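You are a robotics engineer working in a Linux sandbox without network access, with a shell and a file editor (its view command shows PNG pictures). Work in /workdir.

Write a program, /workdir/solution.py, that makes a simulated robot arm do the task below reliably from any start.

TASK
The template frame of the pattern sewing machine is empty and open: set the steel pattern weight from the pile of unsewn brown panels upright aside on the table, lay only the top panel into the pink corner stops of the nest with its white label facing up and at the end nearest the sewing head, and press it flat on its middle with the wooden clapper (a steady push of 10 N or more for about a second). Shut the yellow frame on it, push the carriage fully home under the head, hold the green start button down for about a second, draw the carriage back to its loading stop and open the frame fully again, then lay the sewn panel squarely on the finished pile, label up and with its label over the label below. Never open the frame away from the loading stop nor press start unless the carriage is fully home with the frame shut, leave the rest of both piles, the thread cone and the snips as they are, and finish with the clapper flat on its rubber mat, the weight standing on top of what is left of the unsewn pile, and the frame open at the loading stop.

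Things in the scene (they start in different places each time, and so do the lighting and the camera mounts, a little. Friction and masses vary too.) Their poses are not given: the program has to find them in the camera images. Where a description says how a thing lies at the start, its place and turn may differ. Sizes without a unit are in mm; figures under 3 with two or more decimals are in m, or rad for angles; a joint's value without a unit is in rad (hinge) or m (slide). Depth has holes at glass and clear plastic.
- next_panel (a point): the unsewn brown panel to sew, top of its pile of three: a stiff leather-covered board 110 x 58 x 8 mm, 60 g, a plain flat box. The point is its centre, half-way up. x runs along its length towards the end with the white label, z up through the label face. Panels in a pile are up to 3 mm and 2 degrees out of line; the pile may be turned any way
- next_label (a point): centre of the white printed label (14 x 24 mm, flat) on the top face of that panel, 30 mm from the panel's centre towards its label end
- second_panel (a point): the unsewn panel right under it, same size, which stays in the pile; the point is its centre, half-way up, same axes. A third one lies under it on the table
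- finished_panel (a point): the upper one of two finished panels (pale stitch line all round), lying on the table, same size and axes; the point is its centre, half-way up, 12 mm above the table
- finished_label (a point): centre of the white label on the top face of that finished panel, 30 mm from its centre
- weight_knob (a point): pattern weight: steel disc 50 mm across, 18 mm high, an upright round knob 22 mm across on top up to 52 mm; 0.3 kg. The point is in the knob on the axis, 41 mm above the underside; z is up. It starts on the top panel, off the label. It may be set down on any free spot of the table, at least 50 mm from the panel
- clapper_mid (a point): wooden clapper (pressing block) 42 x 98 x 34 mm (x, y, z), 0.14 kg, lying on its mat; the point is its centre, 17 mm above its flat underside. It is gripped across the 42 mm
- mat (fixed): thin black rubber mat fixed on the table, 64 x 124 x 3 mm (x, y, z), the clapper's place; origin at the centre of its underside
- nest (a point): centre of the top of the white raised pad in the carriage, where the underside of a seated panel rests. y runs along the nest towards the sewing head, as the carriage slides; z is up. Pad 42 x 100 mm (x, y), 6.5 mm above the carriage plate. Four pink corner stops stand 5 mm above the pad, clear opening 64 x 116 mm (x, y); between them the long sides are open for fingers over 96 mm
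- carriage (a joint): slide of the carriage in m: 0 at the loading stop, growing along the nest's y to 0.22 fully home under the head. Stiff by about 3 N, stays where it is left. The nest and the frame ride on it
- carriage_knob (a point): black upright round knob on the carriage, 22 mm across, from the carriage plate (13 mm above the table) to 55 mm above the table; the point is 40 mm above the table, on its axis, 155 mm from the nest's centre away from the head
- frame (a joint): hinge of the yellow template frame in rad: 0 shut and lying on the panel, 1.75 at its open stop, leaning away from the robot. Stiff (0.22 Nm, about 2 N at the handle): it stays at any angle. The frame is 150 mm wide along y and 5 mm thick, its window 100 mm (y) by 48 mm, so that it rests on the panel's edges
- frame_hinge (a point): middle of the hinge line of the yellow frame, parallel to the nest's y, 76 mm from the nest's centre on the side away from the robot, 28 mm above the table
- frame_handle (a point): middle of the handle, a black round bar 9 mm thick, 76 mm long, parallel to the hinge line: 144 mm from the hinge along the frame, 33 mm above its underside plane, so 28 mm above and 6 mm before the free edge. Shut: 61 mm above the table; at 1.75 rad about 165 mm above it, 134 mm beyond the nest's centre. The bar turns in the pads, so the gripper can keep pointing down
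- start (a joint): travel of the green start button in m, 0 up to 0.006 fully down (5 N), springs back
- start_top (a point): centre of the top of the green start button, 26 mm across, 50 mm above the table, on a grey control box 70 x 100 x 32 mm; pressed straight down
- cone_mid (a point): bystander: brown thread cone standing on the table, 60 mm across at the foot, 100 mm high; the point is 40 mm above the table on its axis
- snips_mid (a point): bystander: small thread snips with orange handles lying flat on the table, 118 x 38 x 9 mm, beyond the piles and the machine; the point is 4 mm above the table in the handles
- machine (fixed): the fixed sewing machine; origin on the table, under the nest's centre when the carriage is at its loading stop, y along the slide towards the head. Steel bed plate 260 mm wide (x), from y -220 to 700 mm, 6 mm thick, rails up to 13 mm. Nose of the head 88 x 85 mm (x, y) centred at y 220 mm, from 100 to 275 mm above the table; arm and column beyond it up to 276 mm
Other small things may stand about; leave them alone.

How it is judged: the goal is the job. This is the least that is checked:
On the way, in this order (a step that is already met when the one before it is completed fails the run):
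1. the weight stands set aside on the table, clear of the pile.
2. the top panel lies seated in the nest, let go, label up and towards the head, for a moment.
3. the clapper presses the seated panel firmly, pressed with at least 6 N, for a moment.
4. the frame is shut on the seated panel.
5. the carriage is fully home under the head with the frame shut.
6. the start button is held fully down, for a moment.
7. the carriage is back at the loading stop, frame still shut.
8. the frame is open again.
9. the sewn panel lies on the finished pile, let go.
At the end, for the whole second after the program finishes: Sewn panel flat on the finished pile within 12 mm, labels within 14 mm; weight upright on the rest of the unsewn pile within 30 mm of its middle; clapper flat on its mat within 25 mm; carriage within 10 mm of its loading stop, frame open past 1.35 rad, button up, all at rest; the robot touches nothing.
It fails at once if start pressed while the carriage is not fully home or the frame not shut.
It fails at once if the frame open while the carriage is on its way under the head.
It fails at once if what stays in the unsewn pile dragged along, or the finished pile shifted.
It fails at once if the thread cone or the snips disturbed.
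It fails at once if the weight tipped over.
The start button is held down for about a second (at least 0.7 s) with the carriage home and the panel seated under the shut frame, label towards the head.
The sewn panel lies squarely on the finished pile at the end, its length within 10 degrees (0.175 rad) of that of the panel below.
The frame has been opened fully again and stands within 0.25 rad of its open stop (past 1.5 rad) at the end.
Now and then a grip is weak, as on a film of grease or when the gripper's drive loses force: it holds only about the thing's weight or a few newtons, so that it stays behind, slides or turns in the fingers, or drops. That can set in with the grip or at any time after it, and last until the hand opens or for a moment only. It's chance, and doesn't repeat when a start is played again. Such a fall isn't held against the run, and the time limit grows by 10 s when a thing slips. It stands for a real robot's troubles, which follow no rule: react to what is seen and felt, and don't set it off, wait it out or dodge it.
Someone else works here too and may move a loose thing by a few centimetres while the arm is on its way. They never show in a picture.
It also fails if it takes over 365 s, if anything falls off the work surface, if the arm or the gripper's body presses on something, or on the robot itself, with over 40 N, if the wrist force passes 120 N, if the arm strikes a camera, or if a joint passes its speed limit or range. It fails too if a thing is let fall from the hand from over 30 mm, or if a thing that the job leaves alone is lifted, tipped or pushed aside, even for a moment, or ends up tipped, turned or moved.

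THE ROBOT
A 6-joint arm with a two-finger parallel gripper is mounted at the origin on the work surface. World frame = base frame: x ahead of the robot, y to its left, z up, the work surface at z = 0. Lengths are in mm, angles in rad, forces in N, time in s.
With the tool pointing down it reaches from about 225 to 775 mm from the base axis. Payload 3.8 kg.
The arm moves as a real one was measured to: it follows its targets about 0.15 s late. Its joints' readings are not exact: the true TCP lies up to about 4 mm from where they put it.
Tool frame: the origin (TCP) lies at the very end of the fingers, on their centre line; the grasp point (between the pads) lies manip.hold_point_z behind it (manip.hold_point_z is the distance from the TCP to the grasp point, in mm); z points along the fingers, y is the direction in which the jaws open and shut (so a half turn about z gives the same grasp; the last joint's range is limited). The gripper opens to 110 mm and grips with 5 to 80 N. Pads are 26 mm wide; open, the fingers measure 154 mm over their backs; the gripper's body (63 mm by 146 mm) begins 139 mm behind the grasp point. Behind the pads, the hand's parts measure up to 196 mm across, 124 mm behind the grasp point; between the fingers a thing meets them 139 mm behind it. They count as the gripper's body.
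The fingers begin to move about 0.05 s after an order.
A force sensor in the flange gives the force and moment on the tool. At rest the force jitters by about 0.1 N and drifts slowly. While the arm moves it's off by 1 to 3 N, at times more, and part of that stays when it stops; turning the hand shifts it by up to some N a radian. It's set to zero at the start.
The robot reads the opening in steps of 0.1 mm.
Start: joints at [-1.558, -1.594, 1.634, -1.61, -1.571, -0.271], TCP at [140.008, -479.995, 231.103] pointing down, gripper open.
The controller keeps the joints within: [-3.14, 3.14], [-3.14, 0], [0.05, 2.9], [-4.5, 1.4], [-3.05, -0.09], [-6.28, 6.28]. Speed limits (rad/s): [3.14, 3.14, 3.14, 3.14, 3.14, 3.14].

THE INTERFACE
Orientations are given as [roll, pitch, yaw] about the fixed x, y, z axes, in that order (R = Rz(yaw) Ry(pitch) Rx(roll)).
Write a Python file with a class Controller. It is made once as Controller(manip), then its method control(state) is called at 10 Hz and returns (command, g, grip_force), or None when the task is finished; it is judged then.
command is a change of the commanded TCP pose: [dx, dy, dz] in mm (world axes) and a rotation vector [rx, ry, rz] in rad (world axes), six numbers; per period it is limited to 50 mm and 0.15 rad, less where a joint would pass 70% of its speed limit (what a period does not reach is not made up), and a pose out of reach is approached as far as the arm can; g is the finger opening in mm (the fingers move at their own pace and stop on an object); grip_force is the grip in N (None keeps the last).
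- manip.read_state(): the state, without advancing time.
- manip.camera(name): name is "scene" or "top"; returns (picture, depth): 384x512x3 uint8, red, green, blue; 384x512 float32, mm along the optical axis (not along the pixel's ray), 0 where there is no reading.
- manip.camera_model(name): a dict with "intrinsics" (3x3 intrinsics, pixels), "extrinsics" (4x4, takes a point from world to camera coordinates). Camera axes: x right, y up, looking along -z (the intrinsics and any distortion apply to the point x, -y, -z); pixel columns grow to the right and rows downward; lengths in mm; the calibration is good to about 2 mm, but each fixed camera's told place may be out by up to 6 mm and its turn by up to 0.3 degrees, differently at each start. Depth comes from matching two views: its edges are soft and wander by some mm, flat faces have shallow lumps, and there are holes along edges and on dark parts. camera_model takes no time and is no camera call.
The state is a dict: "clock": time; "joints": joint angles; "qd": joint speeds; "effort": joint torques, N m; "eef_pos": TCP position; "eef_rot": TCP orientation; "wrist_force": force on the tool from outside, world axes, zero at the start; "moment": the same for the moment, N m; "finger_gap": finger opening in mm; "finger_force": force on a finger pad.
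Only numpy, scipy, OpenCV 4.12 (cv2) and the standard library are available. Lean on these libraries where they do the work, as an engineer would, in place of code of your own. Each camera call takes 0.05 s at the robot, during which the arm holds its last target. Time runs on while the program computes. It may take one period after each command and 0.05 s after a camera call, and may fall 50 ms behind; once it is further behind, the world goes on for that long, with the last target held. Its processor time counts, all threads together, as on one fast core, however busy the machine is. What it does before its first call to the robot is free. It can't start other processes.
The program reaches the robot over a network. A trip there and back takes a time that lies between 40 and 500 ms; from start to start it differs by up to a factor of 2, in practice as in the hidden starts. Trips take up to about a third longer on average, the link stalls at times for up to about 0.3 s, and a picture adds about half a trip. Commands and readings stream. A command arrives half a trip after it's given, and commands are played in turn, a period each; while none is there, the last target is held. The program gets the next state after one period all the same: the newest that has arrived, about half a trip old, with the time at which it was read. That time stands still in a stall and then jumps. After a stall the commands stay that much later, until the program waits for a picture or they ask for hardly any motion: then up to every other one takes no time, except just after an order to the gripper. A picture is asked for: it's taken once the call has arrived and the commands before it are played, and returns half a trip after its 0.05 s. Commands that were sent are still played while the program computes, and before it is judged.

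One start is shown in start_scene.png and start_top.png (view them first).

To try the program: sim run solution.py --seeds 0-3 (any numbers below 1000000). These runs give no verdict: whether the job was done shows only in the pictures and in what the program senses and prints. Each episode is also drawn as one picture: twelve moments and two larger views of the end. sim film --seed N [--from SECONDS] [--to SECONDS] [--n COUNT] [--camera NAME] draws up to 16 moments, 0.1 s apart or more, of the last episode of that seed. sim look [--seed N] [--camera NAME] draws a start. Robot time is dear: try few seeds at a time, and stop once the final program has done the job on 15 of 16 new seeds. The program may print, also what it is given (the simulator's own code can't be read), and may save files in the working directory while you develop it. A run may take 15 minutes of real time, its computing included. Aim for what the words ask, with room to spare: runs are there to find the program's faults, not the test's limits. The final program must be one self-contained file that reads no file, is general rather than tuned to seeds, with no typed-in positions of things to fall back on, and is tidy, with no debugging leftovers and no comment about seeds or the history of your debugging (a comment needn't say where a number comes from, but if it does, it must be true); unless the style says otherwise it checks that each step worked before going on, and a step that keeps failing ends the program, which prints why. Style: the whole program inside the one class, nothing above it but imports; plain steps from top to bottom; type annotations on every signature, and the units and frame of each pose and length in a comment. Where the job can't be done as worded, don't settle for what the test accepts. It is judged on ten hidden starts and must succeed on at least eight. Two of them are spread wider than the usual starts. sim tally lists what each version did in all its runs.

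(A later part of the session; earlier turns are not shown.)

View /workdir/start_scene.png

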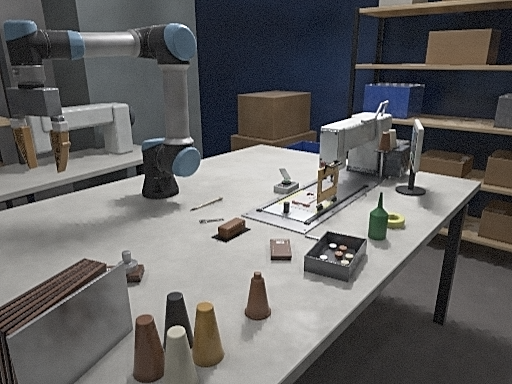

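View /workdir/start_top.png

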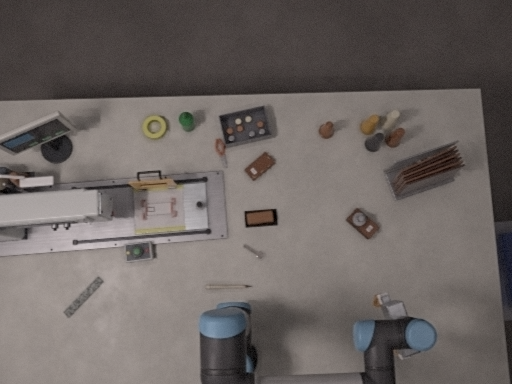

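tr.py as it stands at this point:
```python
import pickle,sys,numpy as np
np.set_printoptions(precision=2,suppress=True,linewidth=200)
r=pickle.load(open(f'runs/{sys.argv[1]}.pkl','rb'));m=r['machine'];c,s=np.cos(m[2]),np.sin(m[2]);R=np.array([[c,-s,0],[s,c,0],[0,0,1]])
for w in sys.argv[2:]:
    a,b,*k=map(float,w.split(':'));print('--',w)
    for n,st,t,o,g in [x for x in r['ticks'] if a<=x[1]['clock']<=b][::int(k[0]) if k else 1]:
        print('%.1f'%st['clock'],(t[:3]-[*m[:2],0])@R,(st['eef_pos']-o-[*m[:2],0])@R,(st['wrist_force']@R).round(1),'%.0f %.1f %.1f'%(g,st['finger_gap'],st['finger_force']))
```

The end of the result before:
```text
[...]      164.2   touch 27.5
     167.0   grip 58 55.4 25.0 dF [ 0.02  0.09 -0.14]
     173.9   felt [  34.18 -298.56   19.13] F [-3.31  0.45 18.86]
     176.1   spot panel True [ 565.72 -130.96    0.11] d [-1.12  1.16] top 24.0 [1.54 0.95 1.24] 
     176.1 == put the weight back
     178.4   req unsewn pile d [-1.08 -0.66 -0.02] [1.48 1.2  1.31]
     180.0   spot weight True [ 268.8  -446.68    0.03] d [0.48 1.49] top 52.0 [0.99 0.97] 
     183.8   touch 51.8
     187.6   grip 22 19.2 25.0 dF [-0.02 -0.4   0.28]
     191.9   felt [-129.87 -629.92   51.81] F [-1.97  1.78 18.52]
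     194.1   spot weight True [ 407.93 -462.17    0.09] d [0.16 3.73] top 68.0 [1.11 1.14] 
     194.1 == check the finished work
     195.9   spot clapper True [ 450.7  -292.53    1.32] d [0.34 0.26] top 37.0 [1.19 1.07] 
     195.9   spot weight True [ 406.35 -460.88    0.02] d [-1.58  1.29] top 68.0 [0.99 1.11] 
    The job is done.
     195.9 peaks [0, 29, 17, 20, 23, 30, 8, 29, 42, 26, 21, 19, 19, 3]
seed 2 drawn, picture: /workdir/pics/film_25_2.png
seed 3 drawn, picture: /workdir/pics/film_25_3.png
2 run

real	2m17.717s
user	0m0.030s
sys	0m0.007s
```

View /workdir/pics/film_25_2.png

```bash
cd /workdir; python3 tr.py 892876 57:60.6 153.5:158.3 145.5:151:2 172.7:177.5:2 | cut -c1-110; python3 tr.py 699629 189.5:192:2 130.5:134.2
```

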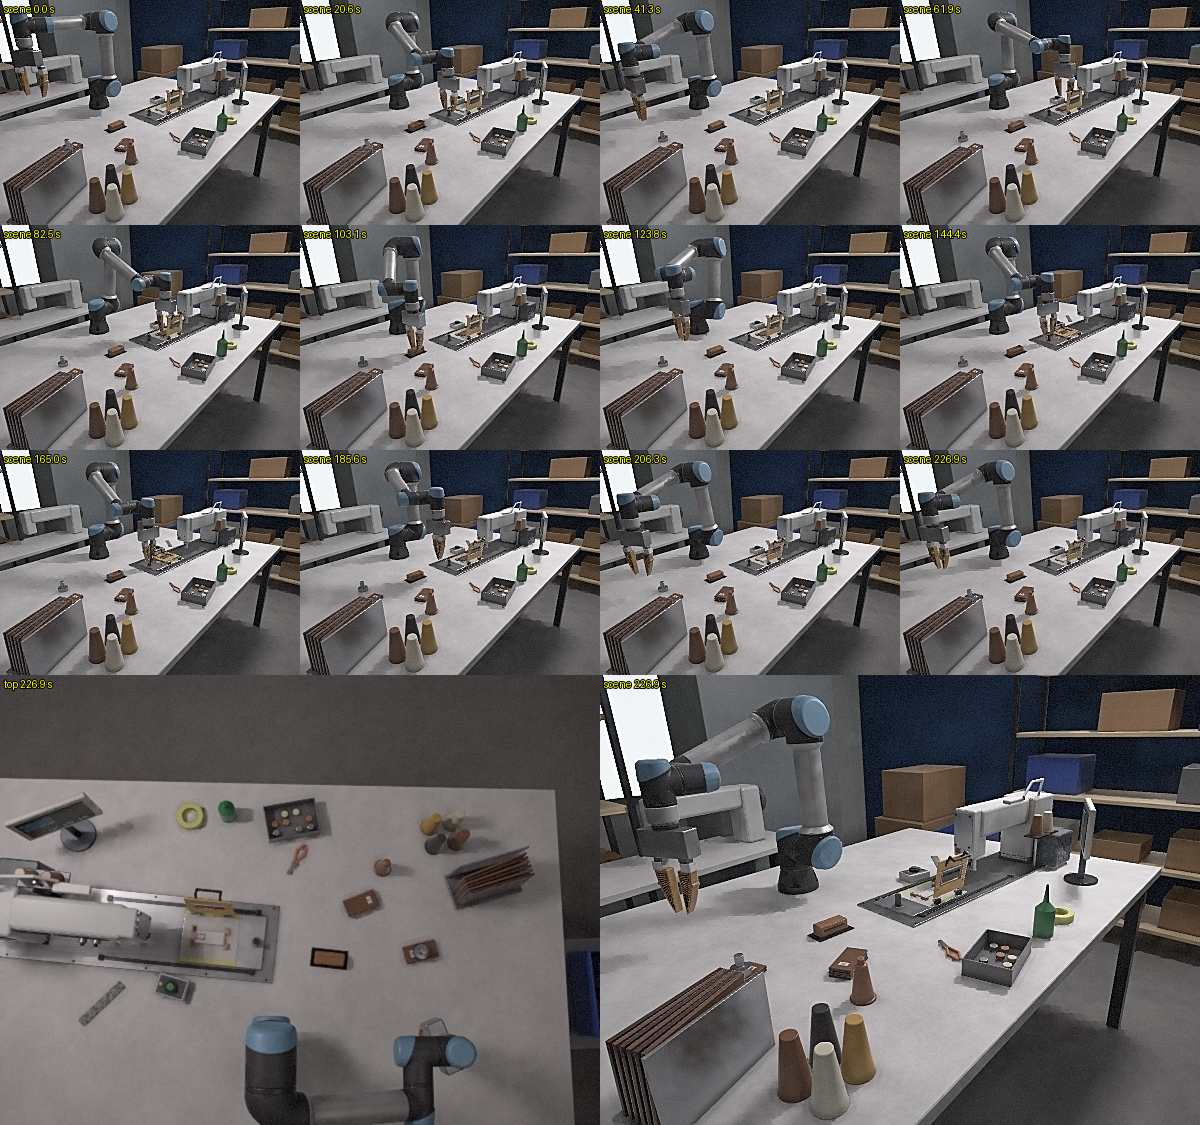

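```text
-- 57:60.6
57.1 [ 0.  0. 31.] [-1.85 -3.15 68.81] [ 0.3 -0.1  0.8] 38 55.4 25.0
57.2 [ 0.  0. 31.] [-0.56 -1.07 66.45] [-0.7 -1.   0.1] 38 55.4 25.0
57.3 [ 0.  0. 31.] [ 0.1  -0.14 55.75] [-0.4 -0.9  0. ] 38 55.4 25.0
57.4 [ 0.  0. 31.] [ 0.04 -0.04 44.84] [ 0.4 -1.2 -1. ] 38 55.4 25.0
57.5 [ 0.  0. 31.] [-0.19 -0.08 36.01] [-0.3 -0.2 -1.6] 38 55.4 25.0
57.6 [ 0.  0. 31.] [-0.18 -0.07 32.36] [-0.2 -0.2 -1.5] 38 55.4 25.0
57.7 [ 0.  0. 31.] [-0.12 -0.04 31.35] [-0.3 -1.1 -0.5] 38 55.4 25.0
57.8 [ 0.  0. 31.] [-0.08 -0.02 31.05] [-0.1 -0.3 -0.4] 38 55.4 25.0
57.9 [ 0.  0. 31.] [-0.07 -0.01 30.98] [-0.2 -0.2 -0.2] 38 55.4 25.0
58.0 [ 0.   0.  30.7] [-0.05 -0.02 30.96] [-0.3 -0.4 -0.2] 38 55.4 25.0
58.0 [ 0.    0.   29.87] [-0.06 -0.02 30.95] [-0.6 -0.4 -0.5] 38 55.4 25.0
58.2 [ 0.    0.   28.67] [-0.06 -0.02 30.95] [-0.3 -0.3 -0.3] 38 55.4 25.0
58.3 [ 0.    0.   27.33] [-0.05 -0.02 30.95] [-0.5 -0.8 -0.3] 38 55.4 25.0
58.4 [ 0.    0.   26.13] [-0.04 -0.01 30.82] [-0.5 -0.5 -0.1] 38 55.4 25.0
58.5 [ 0.   0.  25.3] [-0.03 -0.01 30.29] [-0.5 -0.8 -0.3] 38 55.4 25.0
58.6 [ 0.  0. 25.] [-0.04 -0.02 29.28] [-0.3 -0.1 -0.1] 38 55.4 25.0
58.7 [ 0.  0. 25.] [-0.05 -0.02 28.19] [-0.1 -0.1  0. ] 38 55.4 25.0
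58.8 [ 0.  0. 25.] [-0.07 -0.01 26.87] [-1.  -0.5 -0.5] 38 55.4 25.0
58.9 [ 0.  0. 25.] [-0.02 -0.   25.99] [-0.6  0.2  0.6] 38 55.4 25.0
59.0 [ 0.  0. 25.] [ 0.03  0.01 25.37] [-0.7 -0.4  1.4] 38 55.4 25.0
59.1 [ 0.  0. 25.] [ 0.04  0.02 25.18] [-0.7 -0.3  1.4] 38 55.4 25.0
59.2 [ 0.   0.  24.5] [ 0.04  0.02 25.12] [-0.7 -0.2  1.2] 38 55.4 25.0
59.3 [ 0.  0. 24.] [ 0.05  0.02 25.1 ] [-0.7 -0.   1.3] 38 55.4 25.0
59.4 [ 0.   0.  23.5] [ 0.04  0.02 25.1 ] [-0.8 -0.1  1.3] 38 55.4 25.0
59.5 [ 0.  0. 23.] [ 0.06  0.02 25.08] [-0.7 -0.2  1.6] 38 55.4 25.0
59.6 [ 0.   0.  22.5] [ 0.06  0.03 24.82] [-0.5 -0.5  1.9] 38 55.4 25.0
59.7 [ 0.  0. 22.] [ 0.06  0.03 24.44] [-0.4 -0.2  1.8] 38 55.4 25.0
59.8 [ 0.  0. 22.] [ 0.22  0.05 24.14] [-1.6 -0.5  7.7] 38 55.4 25.0
59.9 [ 0.  0. 22.] [ 0.52  0.11 23.98] [-2.8 -1.3 14.1] 38 55.4 25.0
60.0 [ 0.  0. 22.] [ 0.78  0.16 23.81] [-3.2 -1.9 18.3] 38 55.5 25.0
60.1 [ 0.  0. 22.] [ 1.02  0.24 23.58] [-4.2 -1.6 21.8] 38 55.5 25.0
60.2 [ 0.  0. 22.] [ 1.17  0.27 23.52] [-4.2 -2.  22.7] 38 55.5 25.0
60.3 [ 0.  0. 22.] [ 1.16  0.28 23.49] [-4.6 -1.9 23.1] 38 55.5 25.0
60.4 [ 0.    0.   24.45] [ 1.16  0.27 23.47] [-4.2 -2.1 22.7] 38 55.5 25.0
60.5 [ 0.    0.   24.45] [ 1.16  0.28 23.46] [-4.5 -2.  22.8] 71 55.5 25.0
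60.6 [ 0.    0.   24.45] [ 1.16  0.28 23.46] [-4.2 -1.9 23. ] 71 55.5 25.0
-- 153.5:158.3
153.6 [-172.3   103.85   52.5 ] [-172.32  103.85   54.  ] [-1.7 -1.2 -0. ] 0 0.5 0.0
153.7 [-172.3   103.85   52.  ] [-172.3   103.85   53.94] [-1.8 -1.1 -0.1] 0 0.5 0.0
153.8 [-172.3   103.85   51.5 ] [-172.3   103.85   53.67] [-1.6 -1.3  0.4] 0 0.5 0.0
153.9 [-172.3   103.85   51.  ] [-172.31  103.85   53.21] [-1.9 -0.7 -0.2] 0 0.5 0.0
154.0 [-172.3   103.85   50.5 ] [-172.31  103.84   52.77] [-1.4 -0.5 -0.6] 0 0.5 0.0
154.1 [-172.3   103.85   50.  ] [-172.31  103.85   52.24] [-1.7 -0.5 -0.5] 0 0.5 0.0
154.2 [-172.3   103.85   49.5 ] [-172.3   103.85   51.7 ] [-2.1 -0.6  0.1] 0 0.5 0.0
154.3 [-172.3   103.85   49.  ] [-172.32  103.85   51.31] [-2.2 -0.3 -0. ] 0 0.5 0.0
154.4 [-172.3   103.85   48.5 ] [-172.31  103.84   50.77] [-2.2 -1.5  0.1] 0 0.5 0.0
154.5 [-172.3   103.85   48.  ] [-172.31  103.85   50.24] [-2.1 -0.7 -0.4] 0 0.5 0.0
154.6 [-172.3   103.85   47.5 ] [-172.29  103.86   49.72] [-2.3 -0.8  0.4] 0 0.5 0.3
154.7 [-172.3   103.85   47.  ] [-172.29  103.86   49.27] [-2.5 -0.5  0.5] 0 0.5 0.4
154.8 [-172.3   103.85   46.5 ] [-172.29  103.87   48.78] [-2.5 -1.4  1.6] 0 0.5 0.6
154.9 [-172.3   103.85   46.  ] [-172.27  103.87   48.34] [-2.9 -1.1  1. ] 0 0.5 0.7
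155.0 [-172.3   103.85   45.5 ] [-172.28  103.87   47.81] [-2.6 -0.7  1.1] 0 0.5 0.8
155.1 [-172.3   103.85   45.  ] [-172.26  103.88   47.33] [-2.7 -0.8  1.9] 0 0.5 1.0
155.2 [-172.3   103.85   44.5 ] [-172.25  103.89   46.79] [-2.5 -1.1  1.8] 0 0.5 1.1
155.3 [-172.3   103.85   44.  ] [-172.25  103.9    46.35] [-2.7 -1.1  2.4] 0 0.5 1.2
155.4 [-172.3   103.85   43.5 ] [-172.24  103.9    45.82] [-3.  -0.8  3.1] 0 0.5 1.4
155.5 [-172.3   103.85   43.  ] [-172.24  103.9    45.37] [-3.5 -0.8  3.7] 0 0.5 1.5
155.6 [-172.3   103.85   42.5 ] [-172.23  103.91   44.85] [-3.2 -1.   4. ] 0 0.5 1.6
155.7 [-172.3   103.85   42.  ] [-172.23  103.9    44.39] [-3.4 -1.3  4.3] 0 0.5 1.8
155.8 [-172.3   103.85   41.5 ] [-172.22  103.91   43.92] [-3.4 -1.7  5.3] 0 0.5 2.4
155.9 [-172.3   103.85   41.5 ] [-172.15  103.96   43.53] [-4.9 -2.8 11.2] 0 0.5 5.5
156.0 [-172.3   103.85   41.5 ] [-172.07  104.03   43.31] [-7.  -4.5 17.5] 0 0.5 8.7
156.1 [-172.3   103.85   41.5 ] [-172.    104.08   43.08] [-9.5 -6.8 24.7] 0 0.5 12.3
156.2 [-172.3   103.85   41.5 ] [-171.94  104.12   42.88] [-11.9  -8.4  30.9] 0 0.5 15.5
156.3 [-172.3   103.85   41.5 ] [-171.92  104.14   42.82] [-12.4  -9.   33. ] 0 0.5 16.4
156.4 [-172.3   103.85   41.5 ] [-171.91  104.16   42.81] [-12.7  -9.   33.2] 0 0.5 16.7
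156.5 [-172.3   103.85   41.5 ] [-171.91  104.16   42.8 ] [-12.7  -8.9  33.6] 0 0.5 16.7
156.6 [-172.3   103.85   41.5 ] [-171.92  104.15   42.8 ] [-12.7  -9.3  33.6] 0 0.5 16.7
156.7 [-172.3   103.85   41.5 ] [-171.92  104.15   42.8 ] [-12.9  -9.1  33.5] 0 0.5 16.7
156.8 [-172.3   103.85   41.5 ] [-171.92  104.16   42.8 ] [-12.7  -8.8  33.7] 0 0.5 16.7
156.9 [-172.3   103.85   41.5 ] [-171.91  104.16   42.8 ] [-12.8  -9.1  33.4] 0 0.5 16.7
157.0 [-172.3   103.85   46.13] [-171.91  104.15   42.8 ] [-12.6  -9.2  33.7] 0 0.5 16.7
157.1 [-172.3   103.85   58.26] [-171.91  104.16   42.8 ] [-12.7  -9.1  33.6] 0 0.5 16.7
157.2 [-172.3   103.85   73.24] [-171.91  104.16   42.8 ] [-12.6  -9.2  33.6] 0 0.5 16.7
157.3 [-172.3   103.85   85.37] [-172.    104.09   43.13] [-9.8 -6.8 22.8] 0 0.5 11.6
157.4 [-172.3   103.85   90.  ] [-172.31  103.85   45.74] [-2.6 -0.2  0.7] 0 0.5 1.0
157.5 [-167.11  102.68   90.  ] [-172.38  103.79   54.23] [-1.6 -0.6 -0.1] 46 0.5 0.0
157.6 [-152.15   99.3    90.  ] [-172.2   103.92   66.78] [-1.6 -0.5 -0.5] 46 0.5 0.0
157.7 [-129.23   94.14   90.  ] [-172.05  104.05   78.83] [-1.7 -0.4  1.3] 46 0.5 0.0
157.8 [-101.11   87.8    90.  ] [-171.54  103.92   86.26] [-2.3 -0.6  1.2] 46 9.6 0.0
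157.9 [-71.19  81.05  90.  ] [-167.66  102.98   89.  ] [-3.6 -0.   0.6] 46 39.1 0.0
158.0 [-43.08  74.71  90.  ] [-156.52  100.57   89.83] [-3.6 -0.1  0.4] 46 45.1 0.0
158.1 [-20.16  69.54  90.  ] [-139.5    96.89   90.09] [-3.7  0.  -0.7] 46 45.9 0.0
158.2 [-5.2  66.17 90.  ] [-112.72   91.1    90.24] [-3.1 -0.3 -1.1] 46 46.0 0.0
-- 145.5:151:2
145.5 [  -0.   -154.15   33.  ] [   0.   -155.27   33.  ] [-2.5 -2.8  0.2] 2 19.2 25.0
145.6 [  -0.   -147.42   33.  ] [  -0.   -155.26   33.  ] [-2.3 -2.9  0.5] 2 19.2 25.0
145.9 [  -0.   -134.37   33.  ] [  -0.01 -155.21   33.01] [-2.4 -3.1  0.3] 2 19.2 25.0
146.1 [  -0.   -115.84   33.  ] [  -0.01 -153.49   33.01] [-3.1 -3.8  0.5] 2 19.2 25.0
146.3 [ -0.   -92.98  33.  ] [  -0.04 -145.63   33.  ] [-3.7 -4.2  1.2] 2 19.2 25.0
146.5 [ -0.   -67.24  33.  ] [  -0.08 -131.85   33.  ] [-5.1 -5.6  1.6] 2 19.2 25.0
146.7 [ -0.   -40.22  33.  ] [  -0.18 -113.65   32.94] [-5.8 -4.5  3.1] 2 19.2 25.0
146.9 [ -0.   -13.63  33.  ] [ -0.28 -88.53  32.94] [-7.8 -4.9  4.8] 2 19.2 25.0
147.1 [-0.   10.87 33.  ] [ -0.41 -63.68  32.94] [-9.2 -3.9  6.7] 2 19.2 25.0
147.3 [-0.   31.73 33.  ] [ -0.57 -36.75  32.93] [-11.7  -4.2   9. ] 2 19.2 25.0
147.5 [ 0.   47.64 33.  ] [ -0.7  -10.48  32.94] [-12.4  -4.2   8.7] 2 19.2 25.0
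147.7 [ 0.   57.61 33.  ] [-0.84 13.5  32.94] [-13.3  -3.9  10.3] 2 19.2 25.0
147.9 [-0. 61. 33.] [-0.95 32.94 32.96] [-14.   -3.9  11.1] 2 19.2 25.0
148.1 [-0. 61. 33.] [-1.04 49.29 33.03] [-14.4  -2.8  11.8] 2 19.2 25.0
148.3 [-0.  61.5 33. ] [-1.08 58.08 33.03] [-14.7  -3.   11.6] 2 19.2 25.0
148.5 [-0.  62.5 33. ] [-1.07 60.76 33.05] [-14.7  -3.   12.1] 2 19.2 25.0
148.7 [-0.  63.5 33. ] [-1.07 61.29 33.04] [-14.9  -3.4  11.7] 2 19.2 25.0
148.9 [-0.  64.5 33. ] [-1.09 62.2  33.04] [-15.1  -3.   12. ] 2 19.2 25.0
149.1 [-0.  65.5 33. ] [-1.07 63.21 33.06] [-15.   -3.6  11.7] 2 19.2 25.0
149.1 [-0.  66.5 33. ] [-1.08 63.26 33.06] [-14.8  -3.2  11.8] 2 19.2 25.0
149.5 [-0.  67.5 33. ] [-1.09 64.96 33.05] [-15.4  -4.3  12.1] 2 19.2 25.0
149.7 [-0. 68. 33.] [-1.04 65.14 32.98] [-15.9 -10.4  14.5] 2 19.2 25.0
149.9 [-0. 68. 33.] [-1.   65.34 32.91] [-16.5 -17.2  15.7] 2 19.2 25.0
150.1 [-0. 68. 33.] [-0.93 65.51 32.84] [-17.3 -22.9  17.6] 2 19.3 25.0
150.3 [-0.93 64.25 33.  ] [-0.92 65.55 32.82] [-18.  -24.2  18.6] 2 19.3 25.0
150.5 [-0.93 64.25 33.  ] [-0.9  65.41 32.84] [-16.9 -22.1  16.7] 35 19.2 25.0
150.7 [-0.93 64.25 33.  ] [-0.85 64.99 33.04] [-2.2 -1.2 -0.2] 35 27.3 0.0
150.9 [-0.93 64.25 52.69] [-0.9  64.3  33.02] [-2.  -1.1 -0.5] 35 35.2 0.0
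-- 172.7:177.5:2
172.7 [-67.9    0.    48.45] [-68.83   0.    47.75] [-8.  -1.4  3.9] 0 6.2 20.0
172.9 [-67.02   0.    52.02] [-68.82   0.    47.75] [-7.7 -1.3  3.9] 0 6.2 20.0
173.1 [-65.03   0.    58.98] [-68.83  -0.05  47.99] [-5.8 -0.5 -2.1] 0 6.2 20.0
173.3 [-61.52   0.    68.98] [-68.17  -0.07  50.74] [-5.7 -0.7 -2. ] 0 6.2 20.0
173.5 [-55.95  -0.    81.44] [-66.6   -0.06  56.57] [-6.5 -0.9 -2.3] 0 6.2 20.0
173.7 [-47.82   0.    95.58] [-63.66  -0.06  65.65] [-8.7 -1.2 -0.5] 0 6.2 20.0
173.9 [-36.78  -0.   110.42] [-58.59  -0.03  77.92] [-10.6  -1.5   0.9] 0 6.2 20.0
174.1 [-22.74  -0.   124.89] [-51.36   0.02  91.63] [-14.8  -2.5   5. ] 0 6.2 20.0
174.3 [ -5.97   0.   137.9 ] [-41.68   0.08 105.8 ] [-18.3  -2.2   9.8] 0 6.2 20.0
174.5 [ 12.91  -0.   148.59] [-28.22   0.18 120.73] [-18.3  -2.2  13.8] 0 6.2 20.0
174.7 [ 33.01   0.   156.34] [-11.48   0.24 134.48] [-10.9  -1.7   9.7] 0 6.2 20.0
174.9 [ 53.26   0.   160.97] [  7.24   0.28 145.77] [-5.9 -0.1  4.1] 0 6.2 20.0
175.1 [ 72.58   0.   162.69] [ 27.95   0.33 154.59] [-4.6  1.1  3.5] 0 6.2 20.0
175.3 [ 90.03   0.   162.07] [ 47.36   0.37 159.77] [-4.3  1.5  2.6] 0 6.2 20.0
175.5 [104.9   -0.   159.88] [ 66.98   0.42 162.33] [-3.9  3.1  2.3] 0 6.2 20.0
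175.7 [116.73   0.   157.01] [ 85.65   0.45 162.29] [-2.8  2.7  1.6] 0 6.2 20.0
175.9 [125.26  -0.   154.28] [101.68   0.5  160.32] [-3.2  2.   2.3] 0 6.2 20.0
176.1 [130.39  -0.   152.36] [112.24   0.51 158.1 ] [-2.1  3.4  1.2] 0 6.2 20.0
176.3 [132.1   -0.   151.67] [122.66   0.53 155.16] [-2.6  3.1  2.3] 0 6.2 20.0
176.5 [132.1   -0.   151.67] [128.79   0.55 152.79] [-2.4  2.7  1.3] 0 6.2 20.0
176.7 [132.1   -0.   151.67] [131.42   0.54 151.83] [-1.6  3.   1.3] 0 6.2 20.0
176.9 [132.1   -0.   151.67] [131.76   0.55 151.69] [-2.   2.4  1.4] 0 6.2 20.0
177.1 [132.1   -0.   151.67] [131.79   0.55 151.67] [-1.7  2.9  1.2] 24 6.2 20.0
177.3 [132.1   -0.   151.67] [131.99   0.18 151.7 ] [-0.2 -0.9  0.2] 24 16.2 0.0
-- 189.5:192:2
189.6 [-199.41 -618.92   90.99] [-266.71 -608.71   90.7 ] [-1.3 -1.4 -4.4] 2 17.2 25.0
189.8 [-158.79 -624.96   90.99] [-249.38 -611.47   90.79] [-1.1 -2.  -4.1] 2 17.2 25.0
190.0 [-133.69 -628.69   90.99] [-215.84 -616.69   90.88] [ 0.2 -2.5 -4.6] 2 17.2 25.0
190.2 [-130.31 -629.2    89.47] [-173.35 -623.02   90.86] [ 0.7 -0.9 -3.2] 2 17.2 25.0
190.4 [-130.31 -629.2    78.65] [-142.52 -627.34   90.69] [ 1.1 -2.2 -3.7] 2 17.2 25.0
190.6 [-130.31 -629.2    63.34] [-131.62 -628.82   89.78] [ 0.2 -1.6 -2.8] 2 17.2 25.0
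190.8 [-130.31 -629.2    52.52] [-130.47 -629.02   81.75] [ 0.8 -1.8 -3.4] 2 17.2 25.0
191.0 [-130.31 -629.2    50.5 ] [-130.41 -629.02   68.37] [ 0.3 -2.  -4.4] 2 17.2 25.0
191.2 [-130.31 -629.2    49.5 ] [-130.47 -628.93   55.81] [ 0.3 -1.3 -4.1] 2 17.2 25.0
191.4 [-130.31 -629.2    49.  ] [-130.38 -629.09   51.25] [-0.1 -0.3  4.2] 2 17.2 25.0
191.6 [-130.31 -629.2    49.  ] [-130.05 -629.63   50.83] [-1.9  1.  13.7] 2 17.2 25.0
191.8 [-130.31 -629.2    49.  ] [-129.89 -629.89   50.62] [-2.3  1.8 18.2] 2 17.2 25.0
192.0 [-130.31 -629.2    51.61] [-129.86 -629.93   50.6 ] [-1.9  1.6 18.8] 2 17.2 25.0
-- 130.5:134.2
130.5 [-167.83  105.77   47.  ] [-167.82  105.78   49.31] [-1.   0.3  0.5] 0 0.5 0.4
130.7 [-167.83  105.77   46.5 ] [-167.8   105.78   48.77] [-1.2  0.3  0.7] 0 0.5 0.5
130.7 [-167.83  105.77   46.  ] [-167.8   105.78   48.33] [-1.5 -0.   1. ] 0 0.5 0.6
130.8 [-167.83  105.77   45.5 ] [-167.8   105.79   47.8 ] [-1.9  0.1  1.6] 0 0.5 0.8
130.9 [-167.83  105.77   45.  ] [-167.78  105.79   47.32] [-1.5  0.1  1.7] 0 0.5 0.9
131.0 [-167.83  105.77   44.5 ] [-167.78  105.8    46.87] [-1.5 -0.7  1.7] 0 0.5 1.0
131.2 [-167.83  105.77   44.  ] [-167.78  105.8    46.34] [-1.3 -0.3  1.9] 0 0.5 1.2
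131.2 [-167.83  105.77   43.5 ] [-167.77  105.8    46.18] [-1.  -0.1  2.5] 0 0.5 1.2
131.3 [-167.83  105.77   43.  ] [-167.76  105.8    45.36] [-2.1 -0.3  2.9] 0 0.5 1.5
131.4 [-167.83  105.77   42.5 ] [-167.76  105.81   44.91] [-1.9 -0.1  2.6] 0 0.5 1.6
131.6 [-167.83  105.77   42.  ] [-167.74  105.81   44.48] [-1.6 -0.   3.6] 0 0.5 1.7
131.6 [-167.83  105.77   41.5 ] [-167.74  105.81   44.06] [-1.9 -0.1  3.7] 0 0.5 1.8
131.8 [-167.83  105.77   41.  ] [-167.71  105.83   43.58] [-3.1 -0.8  6.7] 0 0.5 3.4
131.8 [-167.83  105.77   41.  ] [-167.61  105.86   43.3 ] [-5.4 -2.1 13.3] 0 0.5 6.8
131.9 [-167.83  105.77   41.  ] [-167.58  105.86   43.23] [-6.  -2.2 15. ] 0 0.5 7.6
132.1 [-167.83  105.77   41.  ] [-167.44  105.92   42.83] [-10.9  -4.1  27.6] 0 0.5 13.9
132.2 [-167.83  105.77   41.  ] [-167.37  105.95   42.61] [-13.7  -5.3  35. ] 0 0.5 17.4
132.2 [-167.83  105.77   41.  ] [-167.35  105.96   42.6 ] [-14.4  -5.5  35.6] 0 0.5 17.8
132.2 [-167.83  105.77   41.  ] [-167.35  105.96   42.6 ] [-14.4  -5.5  35.6] 0 0.5 17.8
132.4 [-167.83  105.77   41.  ] [-167.32  105.97   42.52] [-15.8  -6.   38.5] 0 0.5 19.2
132.6 [-167.83  105.77   41.  ] [-167.32  105.97   42.52] [-15.6  -5.9  38.4] 0 0.5 19.2
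132.7 [-167.83  105.77   41.  ] [-167.32  105.98   42.52] [-15.6  -6.4  38.6] 0 0.5 19.2
132.8 [-167.83  105.77   41.  ] [-167.31  105.97   42.52] [-15.5  -6.3  38.3] 0 0.5 19.2
132.8 [-167.83  105.77   41.  ] [-167.31  105.97   42.52] [-15.7  -6.1  38.5] 0 0.5 19.2
132.9 [-167.83  105.77   41.  ] [-167.31  105.97   42.52] [-15.6  -6.2  38.7] 0 0.5 19.2
133.1 [-167.83  105.77   45.68] [-167.31  105.97   42.52] [-15.5  -6.2  38.7] 0 0.5 19.2
133.1 [-167.83  105.77   57.93] [-167.31  105.97   42.52] [-16.1  -5.9  38.7] 0 0.5 19.2
133.2 [-167.83  105.77   73.07] [-167.31  105.97   42.52] [-15.3  -6.1  38.3] 0 0.5 19.2
133.3 [-167.83  105.77   85.32] [-167.42  105.93   42.84] [-12.3  -4.2  27.2] 0 0.5 13.8
133.4 [-167.83  105.77   90.  ] [-167.84  105.79   45.35] [-1.5  0.8  0.1] 0 0.5 1.1
133.6 [-162.77  104.54   90.  ] [-167.92  105.74   53.87] [-0.5  1.  -0.9] 46 0.5 0.0
133.7 [-148.2  101.    90. ] [-167.71  105.81   66.54] [-0.9  0.7 -0.2] 46 0.5 0.0
133.7 [-125.88   95.58   90.  ] [-167.57  105.87   76.01] [-1.6  1.1 -0.7] 46 0.5 0.0
133.8 [-98.49  88.93  90.  ] [-167.04  105.76   86.21] [-1.5  0.2 -0.1] 46 9.6 0.0
133.9 [-69.34  81.85  90.  ] [-163.28  104.82   88.96] [-2.   0.1 -0.6] 46 39.1 0.0
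134.1 [-41.96  75.19  90.  ] [-152.44  102.28   89.88] [-1.9  0.8  0.3] 46 45.1 0.0
134.1 [-19.63  69.77  90.  ] [-137.57   98.79   90.18] [-2.7  0.1  0.5] 46 45.9 0.0
```

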